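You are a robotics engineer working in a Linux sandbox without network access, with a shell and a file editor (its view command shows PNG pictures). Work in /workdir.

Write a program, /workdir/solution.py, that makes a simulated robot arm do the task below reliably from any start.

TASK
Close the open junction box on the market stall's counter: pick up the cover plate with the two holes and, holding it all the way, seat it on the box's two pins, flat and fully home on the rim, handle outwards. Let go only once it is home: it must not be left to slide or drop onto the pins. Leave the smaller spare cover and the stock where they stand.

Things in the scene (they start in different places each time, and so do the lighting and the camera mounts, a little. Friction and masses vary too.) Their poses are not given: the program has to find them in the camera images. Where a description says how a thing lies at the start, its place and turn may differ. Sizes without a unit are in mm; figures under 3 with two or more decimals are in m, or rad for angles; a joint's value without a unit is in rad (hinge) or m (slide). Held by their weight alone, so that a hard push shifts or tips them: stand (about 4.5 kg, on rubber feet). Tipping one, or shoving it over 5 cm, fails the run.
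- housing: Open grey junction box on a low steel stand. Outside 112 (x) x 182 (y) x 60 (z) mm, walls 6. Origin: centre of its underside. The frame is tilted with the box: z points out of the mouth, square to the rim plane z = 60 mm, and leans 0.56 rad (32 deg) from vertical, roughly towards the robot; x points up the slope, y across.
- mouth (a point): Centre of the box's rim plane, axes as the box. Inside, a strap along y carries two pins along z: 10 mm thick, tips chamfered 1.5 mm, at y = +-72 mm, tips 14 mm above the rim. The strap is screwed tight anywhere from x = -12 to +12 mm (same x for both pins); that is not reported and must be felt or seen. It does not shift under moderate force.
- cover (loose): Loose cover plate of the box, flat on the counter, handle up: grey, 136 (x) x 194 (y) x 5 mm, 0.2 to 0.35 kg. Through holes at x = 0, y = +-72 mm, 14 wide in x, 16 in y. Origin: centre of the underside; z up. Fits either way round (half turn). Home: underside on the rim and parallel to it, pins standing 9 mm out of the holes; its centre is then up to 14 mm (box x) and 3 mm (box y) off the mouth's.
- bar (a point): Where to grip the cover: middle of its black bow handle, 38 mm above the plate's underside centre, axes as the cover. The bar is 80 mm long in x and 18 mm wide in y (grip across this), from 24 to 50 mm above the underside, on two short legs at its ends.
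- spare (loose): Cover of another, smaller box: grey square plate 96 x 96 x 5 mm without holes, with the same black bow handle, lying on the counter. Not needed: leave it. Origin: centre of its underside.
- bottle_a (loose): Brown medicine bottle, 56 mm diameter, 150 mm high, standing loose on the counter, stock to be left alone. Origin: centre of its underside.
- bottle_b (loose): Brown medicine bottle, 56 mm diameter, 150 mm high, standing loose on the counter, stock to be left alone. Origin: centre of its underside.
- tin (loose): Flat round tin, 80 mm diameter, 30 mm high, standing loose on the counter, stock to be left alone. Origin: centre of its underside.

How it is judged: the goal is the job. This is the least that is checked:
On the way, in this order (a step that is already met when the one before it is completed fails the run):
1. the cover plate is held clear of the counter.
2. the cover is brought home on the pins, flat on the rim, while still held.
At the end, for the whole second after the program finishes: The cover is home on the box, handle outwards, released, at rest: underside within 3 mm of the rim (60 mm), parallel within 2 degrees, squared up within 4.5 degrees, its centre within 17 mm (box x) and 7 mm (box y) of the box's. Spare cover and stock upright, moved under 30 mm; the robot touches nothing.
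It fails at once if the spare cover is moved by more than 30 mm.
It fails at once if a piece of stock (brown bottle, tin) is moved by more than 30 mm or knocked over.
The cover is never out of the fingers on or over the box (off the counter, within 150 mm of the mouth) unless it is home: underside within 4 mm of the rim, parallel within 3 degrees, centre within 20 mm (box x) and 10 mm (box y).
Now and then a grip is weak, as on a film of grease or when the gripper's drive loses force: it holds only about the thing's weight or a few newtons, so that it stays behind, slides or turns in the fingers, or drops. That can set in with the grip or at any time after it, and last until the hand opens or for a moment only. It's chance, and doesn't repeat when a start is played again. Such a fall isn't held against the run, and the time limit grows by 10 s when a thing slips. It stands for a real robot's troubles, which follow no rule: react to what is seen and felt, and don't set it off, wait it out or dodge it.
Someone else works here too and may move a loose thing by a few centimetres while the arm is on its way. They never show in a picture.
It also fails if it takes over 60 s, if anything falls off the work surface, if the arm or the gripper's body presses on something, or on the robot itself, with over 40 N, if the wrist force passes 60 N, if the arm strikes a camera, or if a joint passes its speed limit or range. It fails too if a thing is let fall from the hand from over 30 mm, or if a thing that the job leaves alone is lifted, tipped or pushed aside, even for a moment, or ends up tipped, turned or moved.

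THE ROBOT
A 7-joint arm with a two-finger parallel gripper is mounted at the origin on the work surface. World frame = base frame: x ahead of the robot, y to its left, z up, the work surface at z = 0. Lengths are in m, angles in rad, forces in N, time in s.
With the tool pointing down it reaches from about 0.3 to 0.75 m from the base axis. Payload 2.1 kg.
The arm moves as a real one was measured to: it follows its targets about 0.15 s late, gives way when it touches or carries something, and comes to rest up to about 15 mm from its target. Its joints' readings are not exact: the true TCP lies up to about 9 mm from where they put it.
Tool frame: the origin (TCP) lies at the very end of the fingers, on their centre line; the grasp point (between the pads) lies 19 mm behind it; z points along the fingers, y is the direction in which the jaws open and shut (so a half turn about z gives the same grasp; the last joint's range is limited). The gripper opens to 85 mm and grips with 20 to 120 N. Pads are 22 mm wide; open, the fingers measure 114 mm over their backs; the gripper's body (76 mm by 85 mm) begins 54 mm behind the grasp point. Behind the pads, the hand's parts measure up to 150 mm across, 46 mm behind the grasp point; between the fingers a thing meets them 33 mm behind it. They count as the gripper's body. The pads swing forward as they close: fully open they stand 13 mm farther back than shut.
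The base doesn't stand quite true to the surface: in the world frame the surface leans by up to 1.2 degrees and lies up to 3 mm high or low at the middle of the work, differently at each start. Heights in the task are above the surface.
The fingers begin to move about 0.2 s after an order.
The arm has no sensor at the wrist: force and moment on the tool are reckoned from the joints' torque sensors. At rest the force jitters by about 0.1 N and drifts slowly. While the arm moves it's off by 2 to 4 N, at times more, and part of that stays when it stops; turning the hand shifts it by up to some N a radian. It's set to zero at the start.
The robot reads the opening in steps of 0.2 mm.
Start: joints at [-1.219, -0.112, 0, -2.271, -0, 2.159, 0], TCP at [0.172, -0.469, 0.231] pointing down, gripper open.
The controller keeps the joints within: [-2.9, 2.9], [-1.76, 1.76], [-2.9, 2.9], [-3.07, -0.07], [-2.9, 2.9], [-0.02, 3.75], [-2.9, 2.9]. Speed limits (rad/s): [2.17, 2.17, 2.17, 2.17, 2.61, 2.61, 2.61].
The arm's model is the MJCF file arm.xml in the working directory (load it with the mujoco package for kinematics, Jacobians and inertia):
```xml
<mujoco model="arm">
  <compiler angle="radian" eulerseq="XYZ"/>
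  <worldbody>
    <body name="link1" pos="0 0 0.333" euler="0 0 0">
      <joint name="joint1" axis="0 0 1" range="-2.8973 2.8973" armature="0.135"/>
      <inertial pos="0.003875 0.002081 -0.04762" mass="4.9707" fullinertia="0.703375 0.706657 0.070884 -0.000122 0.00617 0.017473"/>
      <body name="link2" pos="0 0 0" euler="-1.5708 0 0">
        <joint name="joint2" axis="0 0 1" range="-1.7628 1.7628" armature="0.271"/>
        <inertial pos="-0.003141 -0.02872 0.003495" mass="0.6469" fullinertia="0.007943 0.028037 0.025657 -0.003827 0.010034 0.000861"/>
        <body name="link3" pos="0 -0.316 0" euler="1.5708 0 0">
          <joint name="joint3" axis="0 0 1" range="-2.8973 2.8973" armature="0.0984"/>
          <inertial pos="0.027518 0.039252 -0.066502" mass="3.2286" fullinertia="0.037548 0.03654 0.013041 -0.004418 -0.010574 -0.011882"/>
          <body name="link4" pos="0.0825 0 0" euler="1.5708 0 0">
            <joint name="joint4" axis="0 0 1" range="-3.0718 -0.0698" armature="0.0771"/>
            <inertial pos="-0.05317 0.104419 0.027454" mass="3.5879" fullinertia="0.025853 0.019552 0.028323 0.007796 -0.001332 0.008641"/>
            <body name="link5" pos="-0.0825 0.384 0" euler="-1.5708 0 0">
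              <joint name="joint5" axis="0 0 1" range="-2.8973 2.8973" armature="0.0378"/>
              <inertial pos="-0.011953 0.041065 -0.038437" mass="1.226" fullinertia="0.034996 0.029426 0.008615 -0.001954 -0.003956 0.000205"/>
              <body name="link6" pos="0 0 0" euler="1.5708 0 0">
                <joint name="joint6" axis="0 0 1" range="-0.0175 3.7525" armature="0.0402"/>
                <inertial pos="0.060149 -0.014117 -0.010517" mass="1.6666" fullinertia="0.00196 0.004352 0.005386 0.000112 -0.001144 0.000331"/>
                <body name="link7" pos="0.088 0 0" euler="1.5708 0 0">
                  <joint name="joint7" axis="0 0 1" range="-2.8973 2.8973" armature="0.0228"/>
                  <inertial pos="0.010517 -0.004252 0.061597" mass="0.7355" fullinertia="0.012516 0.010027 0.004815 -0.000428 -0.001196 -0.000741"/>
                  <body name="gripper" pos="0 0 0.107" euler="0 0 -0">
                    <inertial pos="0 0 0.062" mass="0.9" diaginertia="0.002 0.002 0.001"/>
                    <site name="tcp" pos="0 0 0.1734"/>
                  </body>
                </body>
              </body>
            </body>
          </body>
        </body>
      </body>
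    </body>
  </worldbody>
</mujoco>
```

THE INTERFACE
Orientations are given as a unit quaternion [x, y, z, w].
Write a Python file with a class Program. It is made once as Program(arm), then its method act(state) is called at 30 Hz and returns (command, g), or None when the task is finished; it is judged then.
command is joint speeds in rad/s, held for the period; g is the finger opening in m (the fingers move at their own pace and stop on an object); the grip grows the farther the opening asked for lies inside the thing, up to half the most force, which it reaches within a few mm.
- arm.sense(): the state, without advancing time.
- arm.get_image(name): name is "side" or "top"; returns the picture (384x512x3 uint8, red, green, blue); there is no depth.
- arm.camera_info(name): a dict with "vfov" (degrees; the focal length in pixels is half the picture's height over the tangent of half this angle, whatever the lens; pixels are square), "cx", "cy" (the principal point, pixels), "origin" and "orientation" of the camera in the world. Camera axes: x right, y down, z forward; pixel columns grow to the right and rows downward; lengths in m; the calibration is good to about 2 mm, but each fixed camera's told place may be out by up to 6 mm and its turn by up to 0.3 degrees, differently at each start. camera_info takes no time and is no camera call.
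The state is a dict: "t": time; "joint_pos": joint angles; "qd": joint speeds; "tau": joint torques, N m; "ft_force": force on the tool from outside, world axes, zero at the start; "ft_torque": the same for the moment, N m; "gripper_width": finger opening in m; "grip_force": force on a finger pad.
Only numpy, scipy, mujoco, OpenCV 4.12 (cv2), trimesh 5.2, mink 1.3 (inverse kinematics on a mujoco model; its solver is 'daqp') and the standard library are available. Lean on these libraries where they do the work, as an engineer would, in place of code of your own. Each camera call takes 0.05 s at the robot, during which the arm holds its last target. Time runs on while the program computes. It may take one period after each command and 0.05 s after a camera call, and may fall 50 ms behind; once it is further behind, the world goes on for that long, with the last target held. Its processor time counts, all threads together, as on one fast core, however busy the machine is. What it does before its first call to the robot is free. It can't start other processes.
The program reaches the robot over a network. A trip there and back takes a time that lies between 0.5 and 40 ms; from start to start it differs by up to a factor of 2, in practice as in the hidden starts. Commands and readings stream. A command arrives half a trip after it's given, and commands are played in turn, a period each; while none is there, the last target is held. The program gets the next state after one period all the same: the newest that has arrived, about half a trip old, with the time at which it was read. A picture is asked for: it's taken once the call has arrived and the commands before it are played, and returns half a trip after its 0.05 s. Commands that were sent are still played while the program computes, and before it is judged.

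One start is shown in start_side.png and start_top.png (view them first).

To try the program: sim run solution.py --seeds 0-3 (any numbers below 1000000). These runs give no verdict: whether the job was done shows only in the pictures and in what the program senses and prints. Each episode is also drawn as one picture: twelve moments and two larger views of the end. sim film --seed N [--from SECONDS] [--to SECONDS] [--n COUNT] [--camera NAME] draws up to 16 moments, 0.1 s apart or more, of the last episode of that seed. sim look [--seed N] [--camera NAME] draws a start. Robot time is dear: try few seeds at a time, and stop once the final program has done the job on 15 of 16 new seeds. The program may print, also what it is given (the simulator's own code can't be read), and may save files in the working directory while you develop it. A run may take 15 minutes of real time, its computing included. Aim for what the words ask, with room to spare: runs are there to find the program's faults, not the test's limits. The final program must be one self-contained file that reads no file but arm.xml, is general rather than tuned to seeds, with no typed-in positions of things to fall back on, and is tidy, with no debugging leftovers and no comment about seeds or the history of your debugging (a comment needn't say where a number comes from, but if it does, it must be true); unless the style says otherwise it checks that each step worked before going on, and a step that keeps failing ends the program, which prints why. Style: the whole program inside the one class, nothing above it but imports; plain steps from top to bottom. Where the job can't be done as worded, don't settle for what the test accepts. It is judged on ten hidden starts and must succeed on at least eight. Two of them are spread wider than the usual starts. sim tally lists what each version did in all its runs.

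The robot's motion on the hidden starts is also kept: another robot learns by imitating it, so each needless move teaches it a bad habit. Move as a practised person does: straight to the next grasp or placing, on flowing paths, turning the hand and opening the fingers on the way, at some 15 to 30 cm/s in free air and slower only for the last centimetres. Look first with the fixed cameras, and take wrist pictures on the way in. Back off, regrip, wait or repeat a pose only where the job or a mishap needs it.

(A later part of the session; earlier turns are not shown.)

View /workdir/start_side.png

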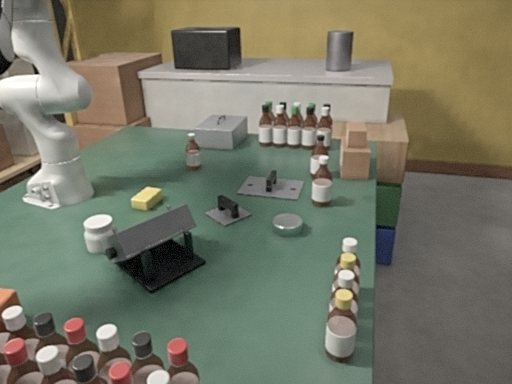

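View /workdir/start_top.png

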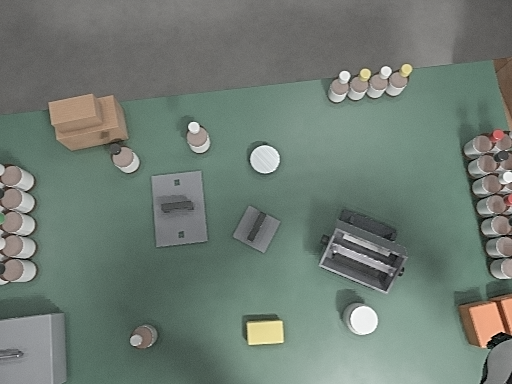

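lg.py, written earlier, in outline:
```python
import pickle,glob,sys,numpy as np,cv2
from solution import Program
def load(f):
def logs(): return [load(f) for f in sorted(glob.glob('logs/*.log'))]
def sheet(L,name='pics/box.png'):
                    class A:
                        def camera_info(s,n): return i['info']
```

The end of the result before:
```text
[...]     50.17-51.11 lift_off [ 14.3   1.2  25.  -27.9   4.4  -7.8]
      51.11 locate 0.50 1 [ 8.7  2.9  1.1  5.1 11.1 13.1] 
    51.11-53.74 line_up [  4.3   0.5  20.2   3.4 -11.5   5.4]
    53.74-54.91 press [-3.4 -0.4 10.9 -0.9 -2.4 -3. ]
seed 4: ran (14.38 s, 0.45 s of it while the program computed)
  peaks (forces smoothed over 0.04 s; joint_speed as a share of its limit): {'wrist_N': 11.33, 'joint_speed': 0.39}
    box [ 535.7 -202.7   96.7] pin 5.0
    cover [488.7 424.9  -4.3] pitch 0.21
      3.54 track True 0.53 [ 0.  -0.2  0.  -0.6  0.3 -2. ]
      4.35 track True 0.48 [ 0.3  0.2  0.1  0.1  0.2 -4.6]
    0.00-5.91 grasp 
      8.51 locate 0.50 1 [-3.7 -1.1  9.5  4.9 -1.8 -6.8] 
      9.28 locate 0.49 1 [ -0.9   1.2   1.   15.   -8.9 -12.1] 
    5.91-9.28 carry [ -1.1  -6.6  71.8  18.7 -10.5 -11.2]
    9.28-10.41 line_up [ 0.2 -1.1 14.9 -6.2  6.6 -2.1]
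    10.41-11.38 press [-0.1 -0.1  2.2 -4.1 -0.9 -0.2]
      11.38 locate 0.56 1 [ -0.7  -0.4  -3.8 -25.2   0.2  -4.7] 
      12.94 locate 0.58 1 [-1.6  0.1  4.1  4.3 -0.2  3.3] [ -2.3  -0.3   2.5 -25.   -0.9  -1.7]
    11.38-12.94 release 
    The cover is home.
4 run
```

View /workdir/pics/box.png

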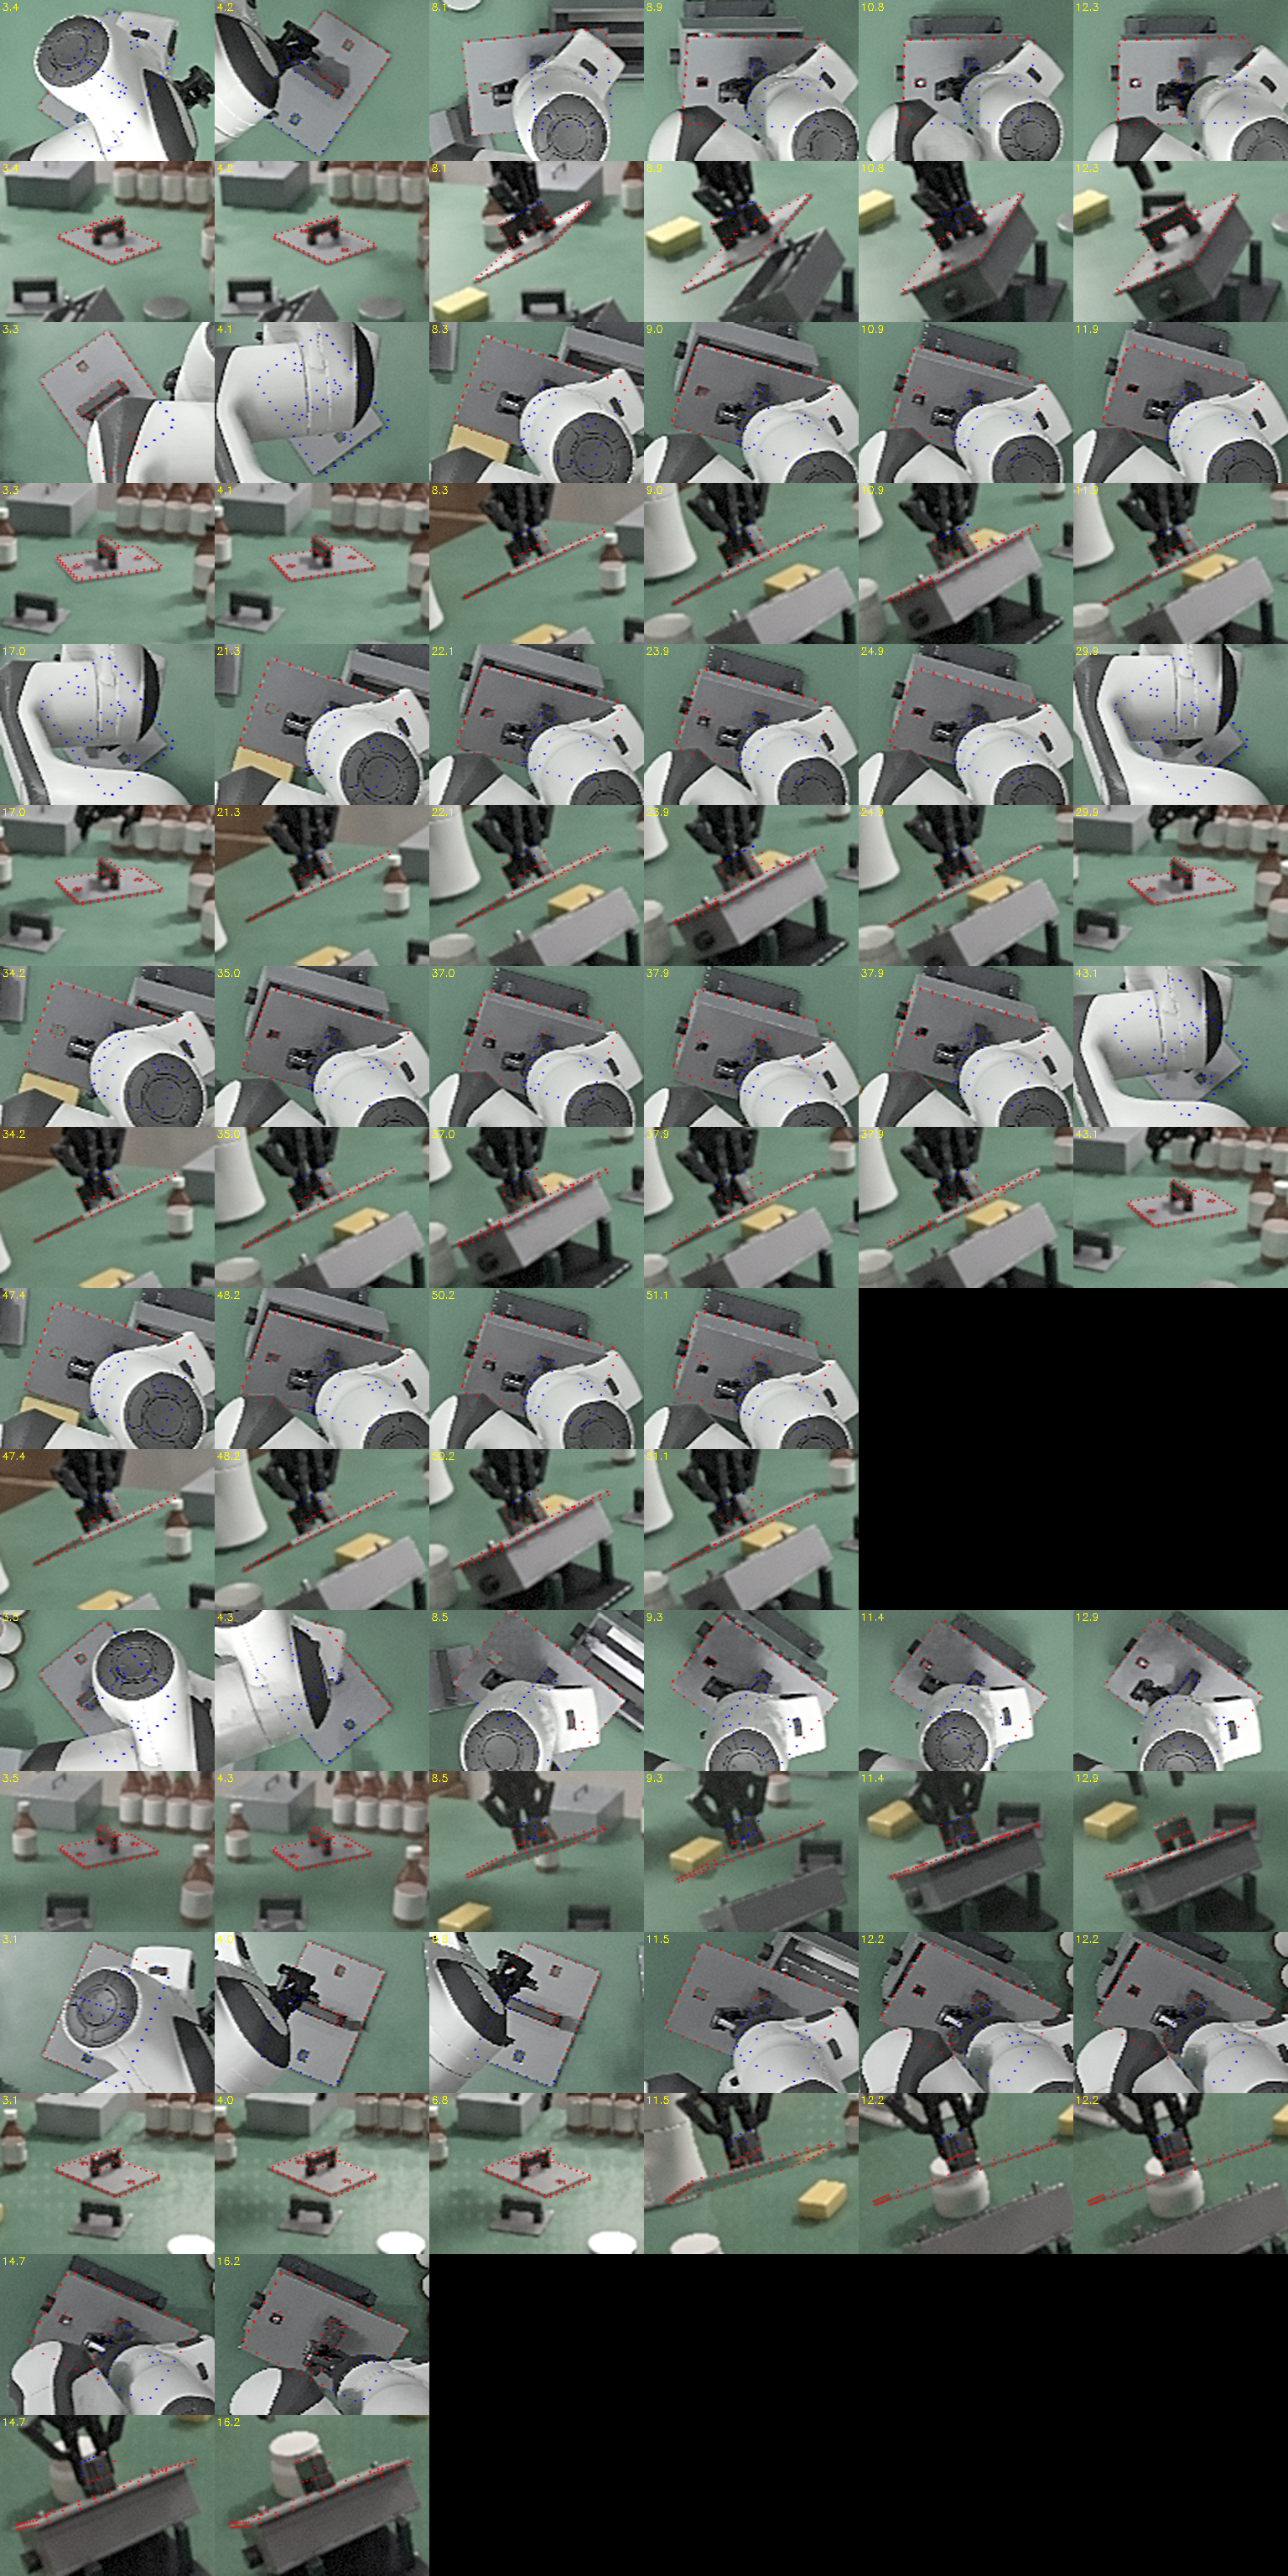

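```bash
cd /workdir; mkdir -p keep; cp logs/*.log keep/; python - <<'E'
from lg import *
L=logs()
for R in L:
    T=[x for k,x in R if k=='t']
    if abs(T[-1]['t']-16.2)<.4: trace(R,4.6,6.4,2);print();trace(R,12.,16.3,2)
E
```

```text
4.62 grasp   [474.3 311.7  59.2] e [  6.8   2.8 -25.9] tr [ 5.9  0.8 -0.9] F [-1.3  1.1 -1.4] 79.9 0
4.69 grasp   [475.8 312.3  47.9] e [  5.3   2.2 -19.1] tr [ 6.6  1.2 -0.5] F [-1.3  0.2 -0.3] 79.9 0
4.76 grasp   [477.2 313.4  40. ] e [  3.9   1.2 -14.6] tr [7.2 1.4 0.1] F [-0.8  1.8 -1.9] 79.9 0
4.83 grasp   [478.5 314.5  34.9] e [ 2.6  0.1 -9.4] tr [7.7 1.4 0.7] F [-0.3  2.2 -1.4] 79.9 0
4.89 grasp   [479.7 315.2  31.4] e [ 1.4 -0.7 -5.9] tr [8.1 1.3 1.1] F [ 0.1  1.2 -0.4] 79.9 0
4.96 grasp   [480.8 315.7  29.1] e [ 0.3 -1.2 -3.6] tr [8.2 1.  1.1] F [-0.8  1.  -0.5] 79.9 0
5.03 grasp   [481.9 316.1  27.7] e [-0.8 -1.5 -2.2] tr [8.1 0.7 0.8] F [-0.3  1.9 -1. ] 79.9 0
5.09 grasp   [482.9 316.3  27.3] e [-1.8 -1.8 -1.8] tr [7.7 0.3 0.4] F [-0.4  1.6 -0.8] 74.3 0
5.16 grasp   [483.8 316.5  27.3] e [-2.7 -2.  -1.9] tr [ 7.2 -0.1 -0. ] F [-0.6  1.5 -0. ] 65.0 0
5.22 grasp   [484.4 316.7  27.4] e [-3.3 -2.1 -1.9] tr [ 7.2 -0.1 -0. ] F [-1.1  1.3  0. ] 55.3 0
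5.29 grasp   [484.7 316.7  27.4] e [-3.6 -2.1 -1.9] tr [ 7.2 -0.1 -0. ] F [-1.   1.5  0. ] 45.3 0
5.36 grasp   [484.7 316.6  27.1] e [-3.5 -2.  -1.7] tr [ 7.2 -0.1 -0. ] F [-1.4  1.3  0.2] 34.8 0
5.42 grasp   [484.5 316.5  26.9] e [-3.4 -1.9 -1.4] tr [ 7.2 -0.1 -0. ] F [-1.5  1.7  0.2] 24.4 0
5.49 carry   [-307.7  646.1   86.9  472.6  413.5 1603.5] e [-2.1 -3.6  0.5] tr [ 4.9  3.2 -3.3] F [-0.6  1.9  1.4] 17.2 58
5.56 carry   [-307.5  646.3   86.7  472.7  412.1 1603.4] e [ 0.6 -3.8  5.5] tr [ 4.3  2.3 -3.4] F [-2.3  0.6  2.9] 17.2 59
5.62 carry   [-307.5  646.3   86.6  472.6  411.9 1603.7] e [ 5.8 -3.8 14.1] tr [ 3.6  1.5 -3.4] F [-2.   0.5  2.8] 17.2 59
5.69 carry   [-307.4  646.2   86.5  471.2  411.7 1602.4] e [13.3 -3.8 26.4] tr [ 3.2  0.9 -3.4] F [-1.2  0.3  4.4] 17.2 59
5.76 carry   [-307.1  646.3   86.6  470.1  411.  1600.6] e [22.6 -3.9 41.8] tr [ 3.   0.5 -3.3] F [-2.   0.2  1.2] 17.8 14
5.83 carry   [-306.1  647.    87.6  470.4  408.6 1599.2] e [31.4 -4.6 56.7] tr [ 2.9  0.2 -2.9] F [-3.  -0.7  1.2] 18.0 8
5.89 carry   [-302.5  649.6   91.4  473.3  399.5 1597.1] e [37.9 -7.9 68.6] tr [ 3.  -0.  -2.5] F [-4.1  0.   0.1] 18.0 4
5.96 carry   [-295.5  652.8   99.9  476.6  387.6 1594.5] e [ 41.5 -13.4  75.3] tr [ 3.2 -0.4 -1.9] F [-4.2  1.1 -0.5] 17.8 4
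6.03 carry   [-285.7  654.1  113.7  476.8  380.8 1591.9] e [ 42.7 -19.   75.9] tr [ 3.3 -0.8 -1.3] F [-3.6  1.8 -1.3] 16.6 3
6.09 put_bac [493.  320.3  83. ] e [-13.9 -17.3  74.2] tr [ 2.1 -2.7  1.2] F [-0.8  3.3 -2. ] 6.0 0
6.16 put_bac [492.6 319.  106.7] e [-13.5 -15.9  50.6] tr [ 1.5 -3.   1.6] F [-0.8  2.2 -0.1] 0.0 0
6.22 put_bac [490.9 316.2 129.6] e [-11.7 -13.2  27.6] tr [ 0.6 -3.6  2. ] F [-0.4  1.9  0.9] 0.0 0
6.29 put_bac [488.9 312.4 149.3] e [-9.7 -9.4  8. ] tr [-1.1 -4.7  2.1] F [-0.  -0.4  1. ] 0.0 0
6.36 put_bac [487.1 308.5 162.5] e [-7.9 -5.4 -5.2] tr [-3.  -5.9  0.9] F [-1.4 -0.2  1.3] 6.0 0

12.01 carry   [  0.5  29.7 112.6  -3.1 -13.9 -42.9] e [  7.4 -29.5 -52.5] tr [ 6.  -2.   0.1] F [ 0.3 -0.4 -1.4] 17.2 59
12.07 carry   [  3.3  13.6 103.2  -5.4 -12.8 -43.5] e [  2.6 -13.6 -50.3] tr [ 6.7 -2.3 -1.1] F [-0.3 -2.4 -3.2] 17.2 59
12.14 carry   [  3.7   2.7  91.   -5.9  -8.1 -42.3] e [  0.4  -2.7 -44.3] tr [ 7.4 -2.2 -2.6] F [-2.3 -1.5 -2. ] 17.2 59
12.21 carry   [  2.4  -2.4  77.3  -4.4  -1.6 -39.5] e [  0.1   2.4 -35.7] tr [ 8.2 -1.8 -3.8] F [-1.3 -2.1 -3.7] 17.2 59
12.55 line_up [ -0.7  -2.   36.7  -5.5  14.4 -22.9] e [0.5 1.9 1.6] tr [ 9.  -1.5 -3.3] F [-1.7 -0.5 -3.7] 17.2 59
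12.62 line_up [  1.4  -2.3  37.3  -5.9  11.2 -22.5] e [-1.5  2.3 -1.6] tr [ 9.3 -1.3 -1.7] F [-1.8 -0.7 -2.7] 17.2 59
12.68 line_up [  2.3  -2.4  37.4  -4.7   9.4 -21.9] e [-2.4  2.3 -4.4] tr [ 9.3 -1.1 -0.3] F [-1.3 -1.1 -2.1] 17.2 59
12.75 line_up [  2.2  -1.9  37.3  -1.2   8.3 -19.7] e [-2.3  1.9 -6.9] tr [ 9.1 -0.8  0.7] F [-1.8 -0.7 -2.6] 17.2 59
12.82 line_up [  2.1  -1.2  36.7   3.    7.  -16.1] e [-2.2  1.3 -9. ] tr [ 8.7 -0.6  1.1] F [-1.9 -1.3 -2. ] 17.2 59
12.88 line_up [  2.   -0.6  35.8   5.3   5.6 -11.8] e [ -2.    0.8 -10.7] tr [ 8.3 -0.4  1.1] F [-1.9 -1.  -1.9] 17.2 59
12.95 line_up [ 1.8 -0.2 34.3  6.1  4.3 -7.8] e [ -1.8   0.4 -11.9] tr [ 7.9 -0.3  0.8] F [-1.1 -1.  -2.1] 17.2 59
13.02 line_up [ 1.3  0.2 32.2  6.   3.1 -4.2] e [ -1.4  -0.  -12.5] tr [ 7.6 -0.3  0.4] F [-1.9 -0.7 -2.3] 17.2 59
13.08 line_up [ 0.6  0.5 29.6  5.3  2.  -1.3] e [ -0.7  -0.4 -11.6] tr [ 7.4 -0.3 -0.1] F [-1.2 -0.3 -2.9] 17.2 59
13.15 line_up [-0.3  0.7 26.7  4.1  1.1  1. ] e [ 0.3 -0.7 -8.7] tr [ 7.4 -0.5 -0.5] F [-1.4 -0.9 -1.9] 17.2 59
13.22 line_up [-1.4  0.9 23.6  2.6  0.3  2.7] e [ 1.3 -0.8 -5.6] tr [ 7.6 -0.7 -0.9] F [-2.  -0.9 -2.1] 17.2 59
13.28 line_up [-2.5  1.  20.6  1.  -0.3  3.8] e [ 2.4 -1.  -2.6] tr [ 8.1 -0.9 -1.2] F [-2.  -0.  -1.8] 17.2 59
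13.35 line_up [-3.4  0.9 18.2 -0.7 -0.8  4.7] e [ 3.3 -1.  -0.2] tr [ 8.9 -1.1 -1.2] F [-1.8 -0.4 -2.7] 17.2 59
13.42 line_up [-3.7  0.8 16.8 -1.8 -1.3  5.3] e [ 3.7 -0.8  1.2] tr [ 9.7 -1.3 -1. ] F [-1.8 -1.1 -2.4] 17.2 59
13.48 line_up [-3.1  0.5 16.2 -2.3 -2.   5.4] e [ 3.1 -0.6  1.7] tr [10.5 -1.5 -0.6] F [-2.2 -1.3 -2. ] 17.2 59
13.55 line_up [-1.6  0.3 16.4 -2.7 -4.   5.7] e [ 1.7 -0.4  1.6] tr [11.  -1.6 -0.2] F [-2.4 -1.  -1.6] 17.2 59
13.62 press   [ 0.3 -0.1 16.7 -3.2 -6.7  6. ] e [-0.1 -0.  -0.7] tr [11.  -1.6 -0.2] F [-1.9  0.2 -2.6] 17.2 59
13.68 press   [ 1.8 -0.3 17.  -3.6 -8.9  6.2] e [-1.7  0.2 -3. ] tr [10.7 -1.5 -0.2] F [-1.4  1.1 -3.1] 17.2 59
13.75 press   [  2.8  -0.5  17.1  -3.9 -10.3   6.2] e [-2.6  0.4 -5.2] tr [10.2 -1.5 -0.2] F [-1.6  0.9 -3.3] 17.2 59
13.82 press   [  2.9  -0.5  17.1  -3.9 -10.5   5.1] e [-2.7  0.4 -7.2] tr [ 9.6 -1.4 -0.2] F [-1.3  0.8 -3.4] 17.2 59
13.88 press   [ 2.2 -0.5 16.6 -3.6 -9.4  2.8] e [-2.   0.4 -8.7] tr [ 9.1 -1.3 -0.2] F [-1.2  0.9 -3.4] 17.2 59
13.95 press   [ 0.9 -0.3 15.5 -2.9 -7.  -0.3] e [-0.8  0.2 -9.6] tr [ 8.8 -1.2 -0.2] F [-1.5  0.7 -3.5] 17.2 59
14.02 press   [-0.5  0.2 13.9 -1.8 -3.9 -3.4] e [ 0.6 -0.3 -9.9] tr [ 8.9 -1.3 -0.2] F [-2.5 -0.1 -4. ] 17.2 59
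14.08 press   [-1.5  0.7 11.9 -1.  -2.1 -5.2] e [ 1.6 -0.7 -9.9] tr [ 9.2 -1.4 -0.2] F [-2.3  0.8 -3.4] 17.2 59
14.15 press   [-1.9  1.1  9.7 -0.7 -1.4 -5.8] e [ 2.  -1.1 -9.7] tr [ 9.6 -1.6 -0.2] F [-1.6  1.3 -3.3] 17.2 59
14.22 press   [-1.9  1.2  7.6 -0.7 -1.4 -5.6] e [ 1.9 -1.2 -9.6] tr [10.1 -1.9 -0.2] F [-1.7  1.7 -3.6] 17.2 59
14.28 press   [-1.5  1.3  5.4 -0.8 -1.6 -4.9] e [-0.5 -1.3 -9.4] tr [10.1 -1.9 -0.2] F [-2.2  1.  -3.5] 17.2 59
14.35 press   [-0.9  1.2  3.4 -0.9 -1.8 -3.9] e [-1.  -1.2 -9.4] tr [10.1 -1.9 -0.2] F [-2.   1.2 -3. ] 17.2 59
14.42 press   [-0.5  1.1  1.4 -0.8 -2.  -3.1] e [-1.4 -1.1 -8.9] tr [10.1 -1.9 -0.2] F [-2.2  0.8  2.8] 17.2 59
14.48 press   [-0.3  0.8  0.8  0.5 -2.8 -0.4] e [-1.6 -0.8 -8.4] tr [10.1 -1.9 -0.2] F [-2.3  1.5  6.7] 17.2 60
14.55 press   [-0.2  0.9  0.8  2.1 -3.5  1.6] e [-1.7 -0.8 -8.9] tr [10.1 -1.9 -0.2] F [-2.1  1.   5.2] 17.2 60
14.62 press   [-0.2  0.9  0.7  2.7 -4.   1.9] e [-1.7 -0.8 -9.2] tr [10.1 -1.9 -0.2] F [-2.   1.2  6.2] 17.2 60
14.82 release [ 3.9  6.4  2.2  3.3 -9.6 -2. ] e [-5.7 -6.3 -0.9] tr [10.1 -1.9 -0.2] F [-2.   1.   6.8] 17.2 60
14.88 release [ 400.6 -390.4  115.3] e [-5.6 -6.3 -0.9] tr [10.1 -1.9 -0.2] F [-2.1  1.1  6.7] 17.2 60
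14.95 release [ 400.6 -390.4  115.3] e [-5.6 -6.2 -0.9] tr [10.1 -1.9 -0.2] F [-1.1  3.2  5.6] 17.2 60
15.02 release [ 400.3 -390.7  115.3] e [-5.6 -5.8 -0.9] tr [10.1 -1.9 -0.2] F [-1.2  3.4  4.8] 17.2 60
15.08 release [ 399.5 -391.5  115.3] e [-5.3 -4.7 -1.1] tr [10.1 -1.9 -0.2] F [-2.2  3.5  4. ] 17.2 59
15.15 release [ 398.3 -392.9  115.4] e [-5.2 -2.9 -1.3] tr [10.1 -1.9 -0.2] F [-1.   1.   0.8] 23.2 0
15.22 release [ 397.2 -394.4  115.6] e [-4.8 -1.  -0.4] tr [ 9.5 -2.  -0.4] F [-1.1  0.6  0.8] 32.9 0
15.28 release [ 396.6 -395.1  115.7] e [-3.2 -0.1  4.8] tr [ 8.3 -2.  -0.8] F [-0.7  0.8  0.4] 42.8 0
15.35 release [ 396.5 -395.2  115.7] e [-0.4 -0.  14.4] tr [ 7.2 -2.  -1.1] F [-0.8  1.5  0. ] 52.8 0
15.42 release [ 396.5 -395.2  115.7] e [ 3.1 -0.  27. ] tr [ 6.4 -2.  -1.4] F [-0.4  1.5 -0. ] 55.1 0
15.48 release [ 396.6 -395.3  115.8] e [ 6.  -0.  37.7] tr [ 5.9 -2.  -1.3] F [-0.5  1.4  0.3] 55.1 0
15.55 release [ 397.  -395.8  117.4] e [ 7.2  0.2 45.7] tr [ 5.6 -2.  -1. ] F [-1.5  1.6 -0.1] 55.1 0
15.62 release [ 397.9 -398.   123.2] e [ 4.7  1.6 49.4] tr [ 5.1 -1.9 -0.1] F [-1.3  1.3 -1.3] 55.1 0
15.68 release [ 398.3 -400.7  132.9] e [ 0.   3.7 48.5] tr [ 4.4 -1.6  1.3] F [ 0.3  0.7 -1.8] 55.1 0
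15.75 release [ 397.4 -401.8  144.7] e [-4.6  5.1 43.7] tr [ 3.1 -1.1  3.1] F [-1.7 -0.7 -0.5] 55.1 0
15.82 release [ 395.5 -401.2  157.2] e [-8.2  5.6 36.6] tr [ 1.2 -0.3  5. ] F [-2.2  1.2  0.7] 55.1 0
15.88 release [ 392.6 -398.7  168.5] e [-9.8  5.1 28.8] tr [-1.1  0.5  6.6] F [0.1 1.7 1.5] 55.1 0
15.95 release [ 389.  -395.   177.6] e [-10.    3.8  19.2] tr [-3.6  1.2  7.7] F [0.1 0.2 2.1] 55.1 0
16.02 release [ 385.  -390.7  184.3] e [-8.8  2.2 10.5] tr [-5.9  1.7  8.2] F [ 1.2 -0.5  2.7] 55.1 0
16.08 release [ 381.2 -386.5  189. ] e [-6.6  0.6  3.7] tr [-7.8  1.9  8.2] F [0.1 0.3 2. ] 55.1 0
16.15 release [ 377.8 -382.8  191.7] e [-3.9 -0.8 -1.2] tr [-9.   1.8  7.7] F [0.2 0.2 1. ] 55.1 0
16.22 release [ 375.  -379.9  192.5] e [-1.  -1.8 -3.9] tr [-9.3  1.7  7.3] F [1.8 0.  0.8] 55.1 0
```

```bash
cd /workdir; cat > ident.py <<'E'
import mujoco,numpy as np,glob
from scipy.optimize import least_squares
from scipy.signal import lfilter
from lg import load
np.set_printoptions(precision=3,suppress=True,linewidth=200)
m=mujoco.MjModel.from_xml_path('arm.xml');m.opt.gravity[:]=0;H=1/120;m.opt.timestep=H;m.opt.integrator=3;d=mujoco.MjData(m);J=np.zeros((6,7))
S=[]
for f in sorted(glob.glob('keep/*.log')):
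    L=[x for k,x in load(f) if k=='t'];n=[i for i,l in enumerate(L) if l['tag']=='press' and l['gap'][2]<.005][0];L=L[:n]
    t=np.array([l['t'] for l in L]);Q=np.array([l['joint_pos'] for l in L]);C=np.array([l['q'] for l in L])
    ts=np.r_[t[1:]-1/30,t[-1]];kt=np.c_[ts,ts+1/30-1e-6].ravel();kq=np.stack([np.vstack([Q[:1],C[:-1]]),C],1).reshape(-1,7)
    tt=np.arange(0,t[-1],H);S.append((t,Q,kt,kq,tt,np.interp(tt,t,[l['gap'] is not None for l in L]),np.array([l['tag'] in('line_up','press') for l in L])))
def setup(x):
    m.dof_frictionloss[:]=abs(x[:7]);m.dof_solref[:]=[.017,1];m.dof_solimp[:,:2]=.99;m.dof_damping[:]=abs(x[7:14])
def step(x,u,load):
    mujoco.mj_step1(m,d);mujoco.mj_jacSite(m,d,J[:3],J[3:],0);e=u-d.qpos
    d.qfrc_applied[:]=J.T@(np.repeat(x[21:23],3)*(J@e)-np.repeat(x[23:25],3)*(J@d.qvel))+x[14:21]*e+d.qfrc_bias-J[2]*3*load
    mujoco.mj_step2(m,d)
def sim(x,s):
    t,Q,kt,kq,tt,ld,w=s;mujoco.mj_resetData(m,d);d.qpos[:]=Q[0];setup(x)
    U=np.array([np.interp(tt-x[25],kt,c) for c in kq.T]).T;a=np.exp(-H/abs(x[26]));U=lfilter([1-a],[1,-a],U-Q[0],axis=0)+Q[0];out=[]
    for u,l in zip(U,ld): step(x,u,l);out.append(d.qpos.copy())
    r=np.array([np.interp(t,tt,c) for c in np.array(out).T]).T-Q
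    return (r*[1,1,1,1,.5,.5,.3]).ravel()
if __name__=='__main__':
    x0=np.r_[1.8,1.2,.8,1.2,1,1,.6, 5,7,6,6,3,2,1, 60,45,75,40,50,40,15, 750,15,37,1, .05,.05]
    s=least_squares(lambda x:np.concatenate([sim(x,k) for k in S]),x0,x_scale=x0,diff_step=1e-2,max_nfev=25)
    print(s.x,s.fun.reshape(-1,7).std(0)*1e3);np.save('ident.npy',s.x)
E
time python ident.py
```

```text
[  0.815   1.152   0.634   0.896   2.      1.423   0.626   5.86   10.519   7.05    3.861   7.271   2.96    1.612  53.769  71.899  30.915  17.174  91.233  40.099  14.682 504.656  20.063  19.322
   2.437   0.096   0.003] [2.505 2.504 2.873 3.939 1.315 3.006 1.117]

real	0m44.044s
user	0m49.143s
sys	0m0.094s
```

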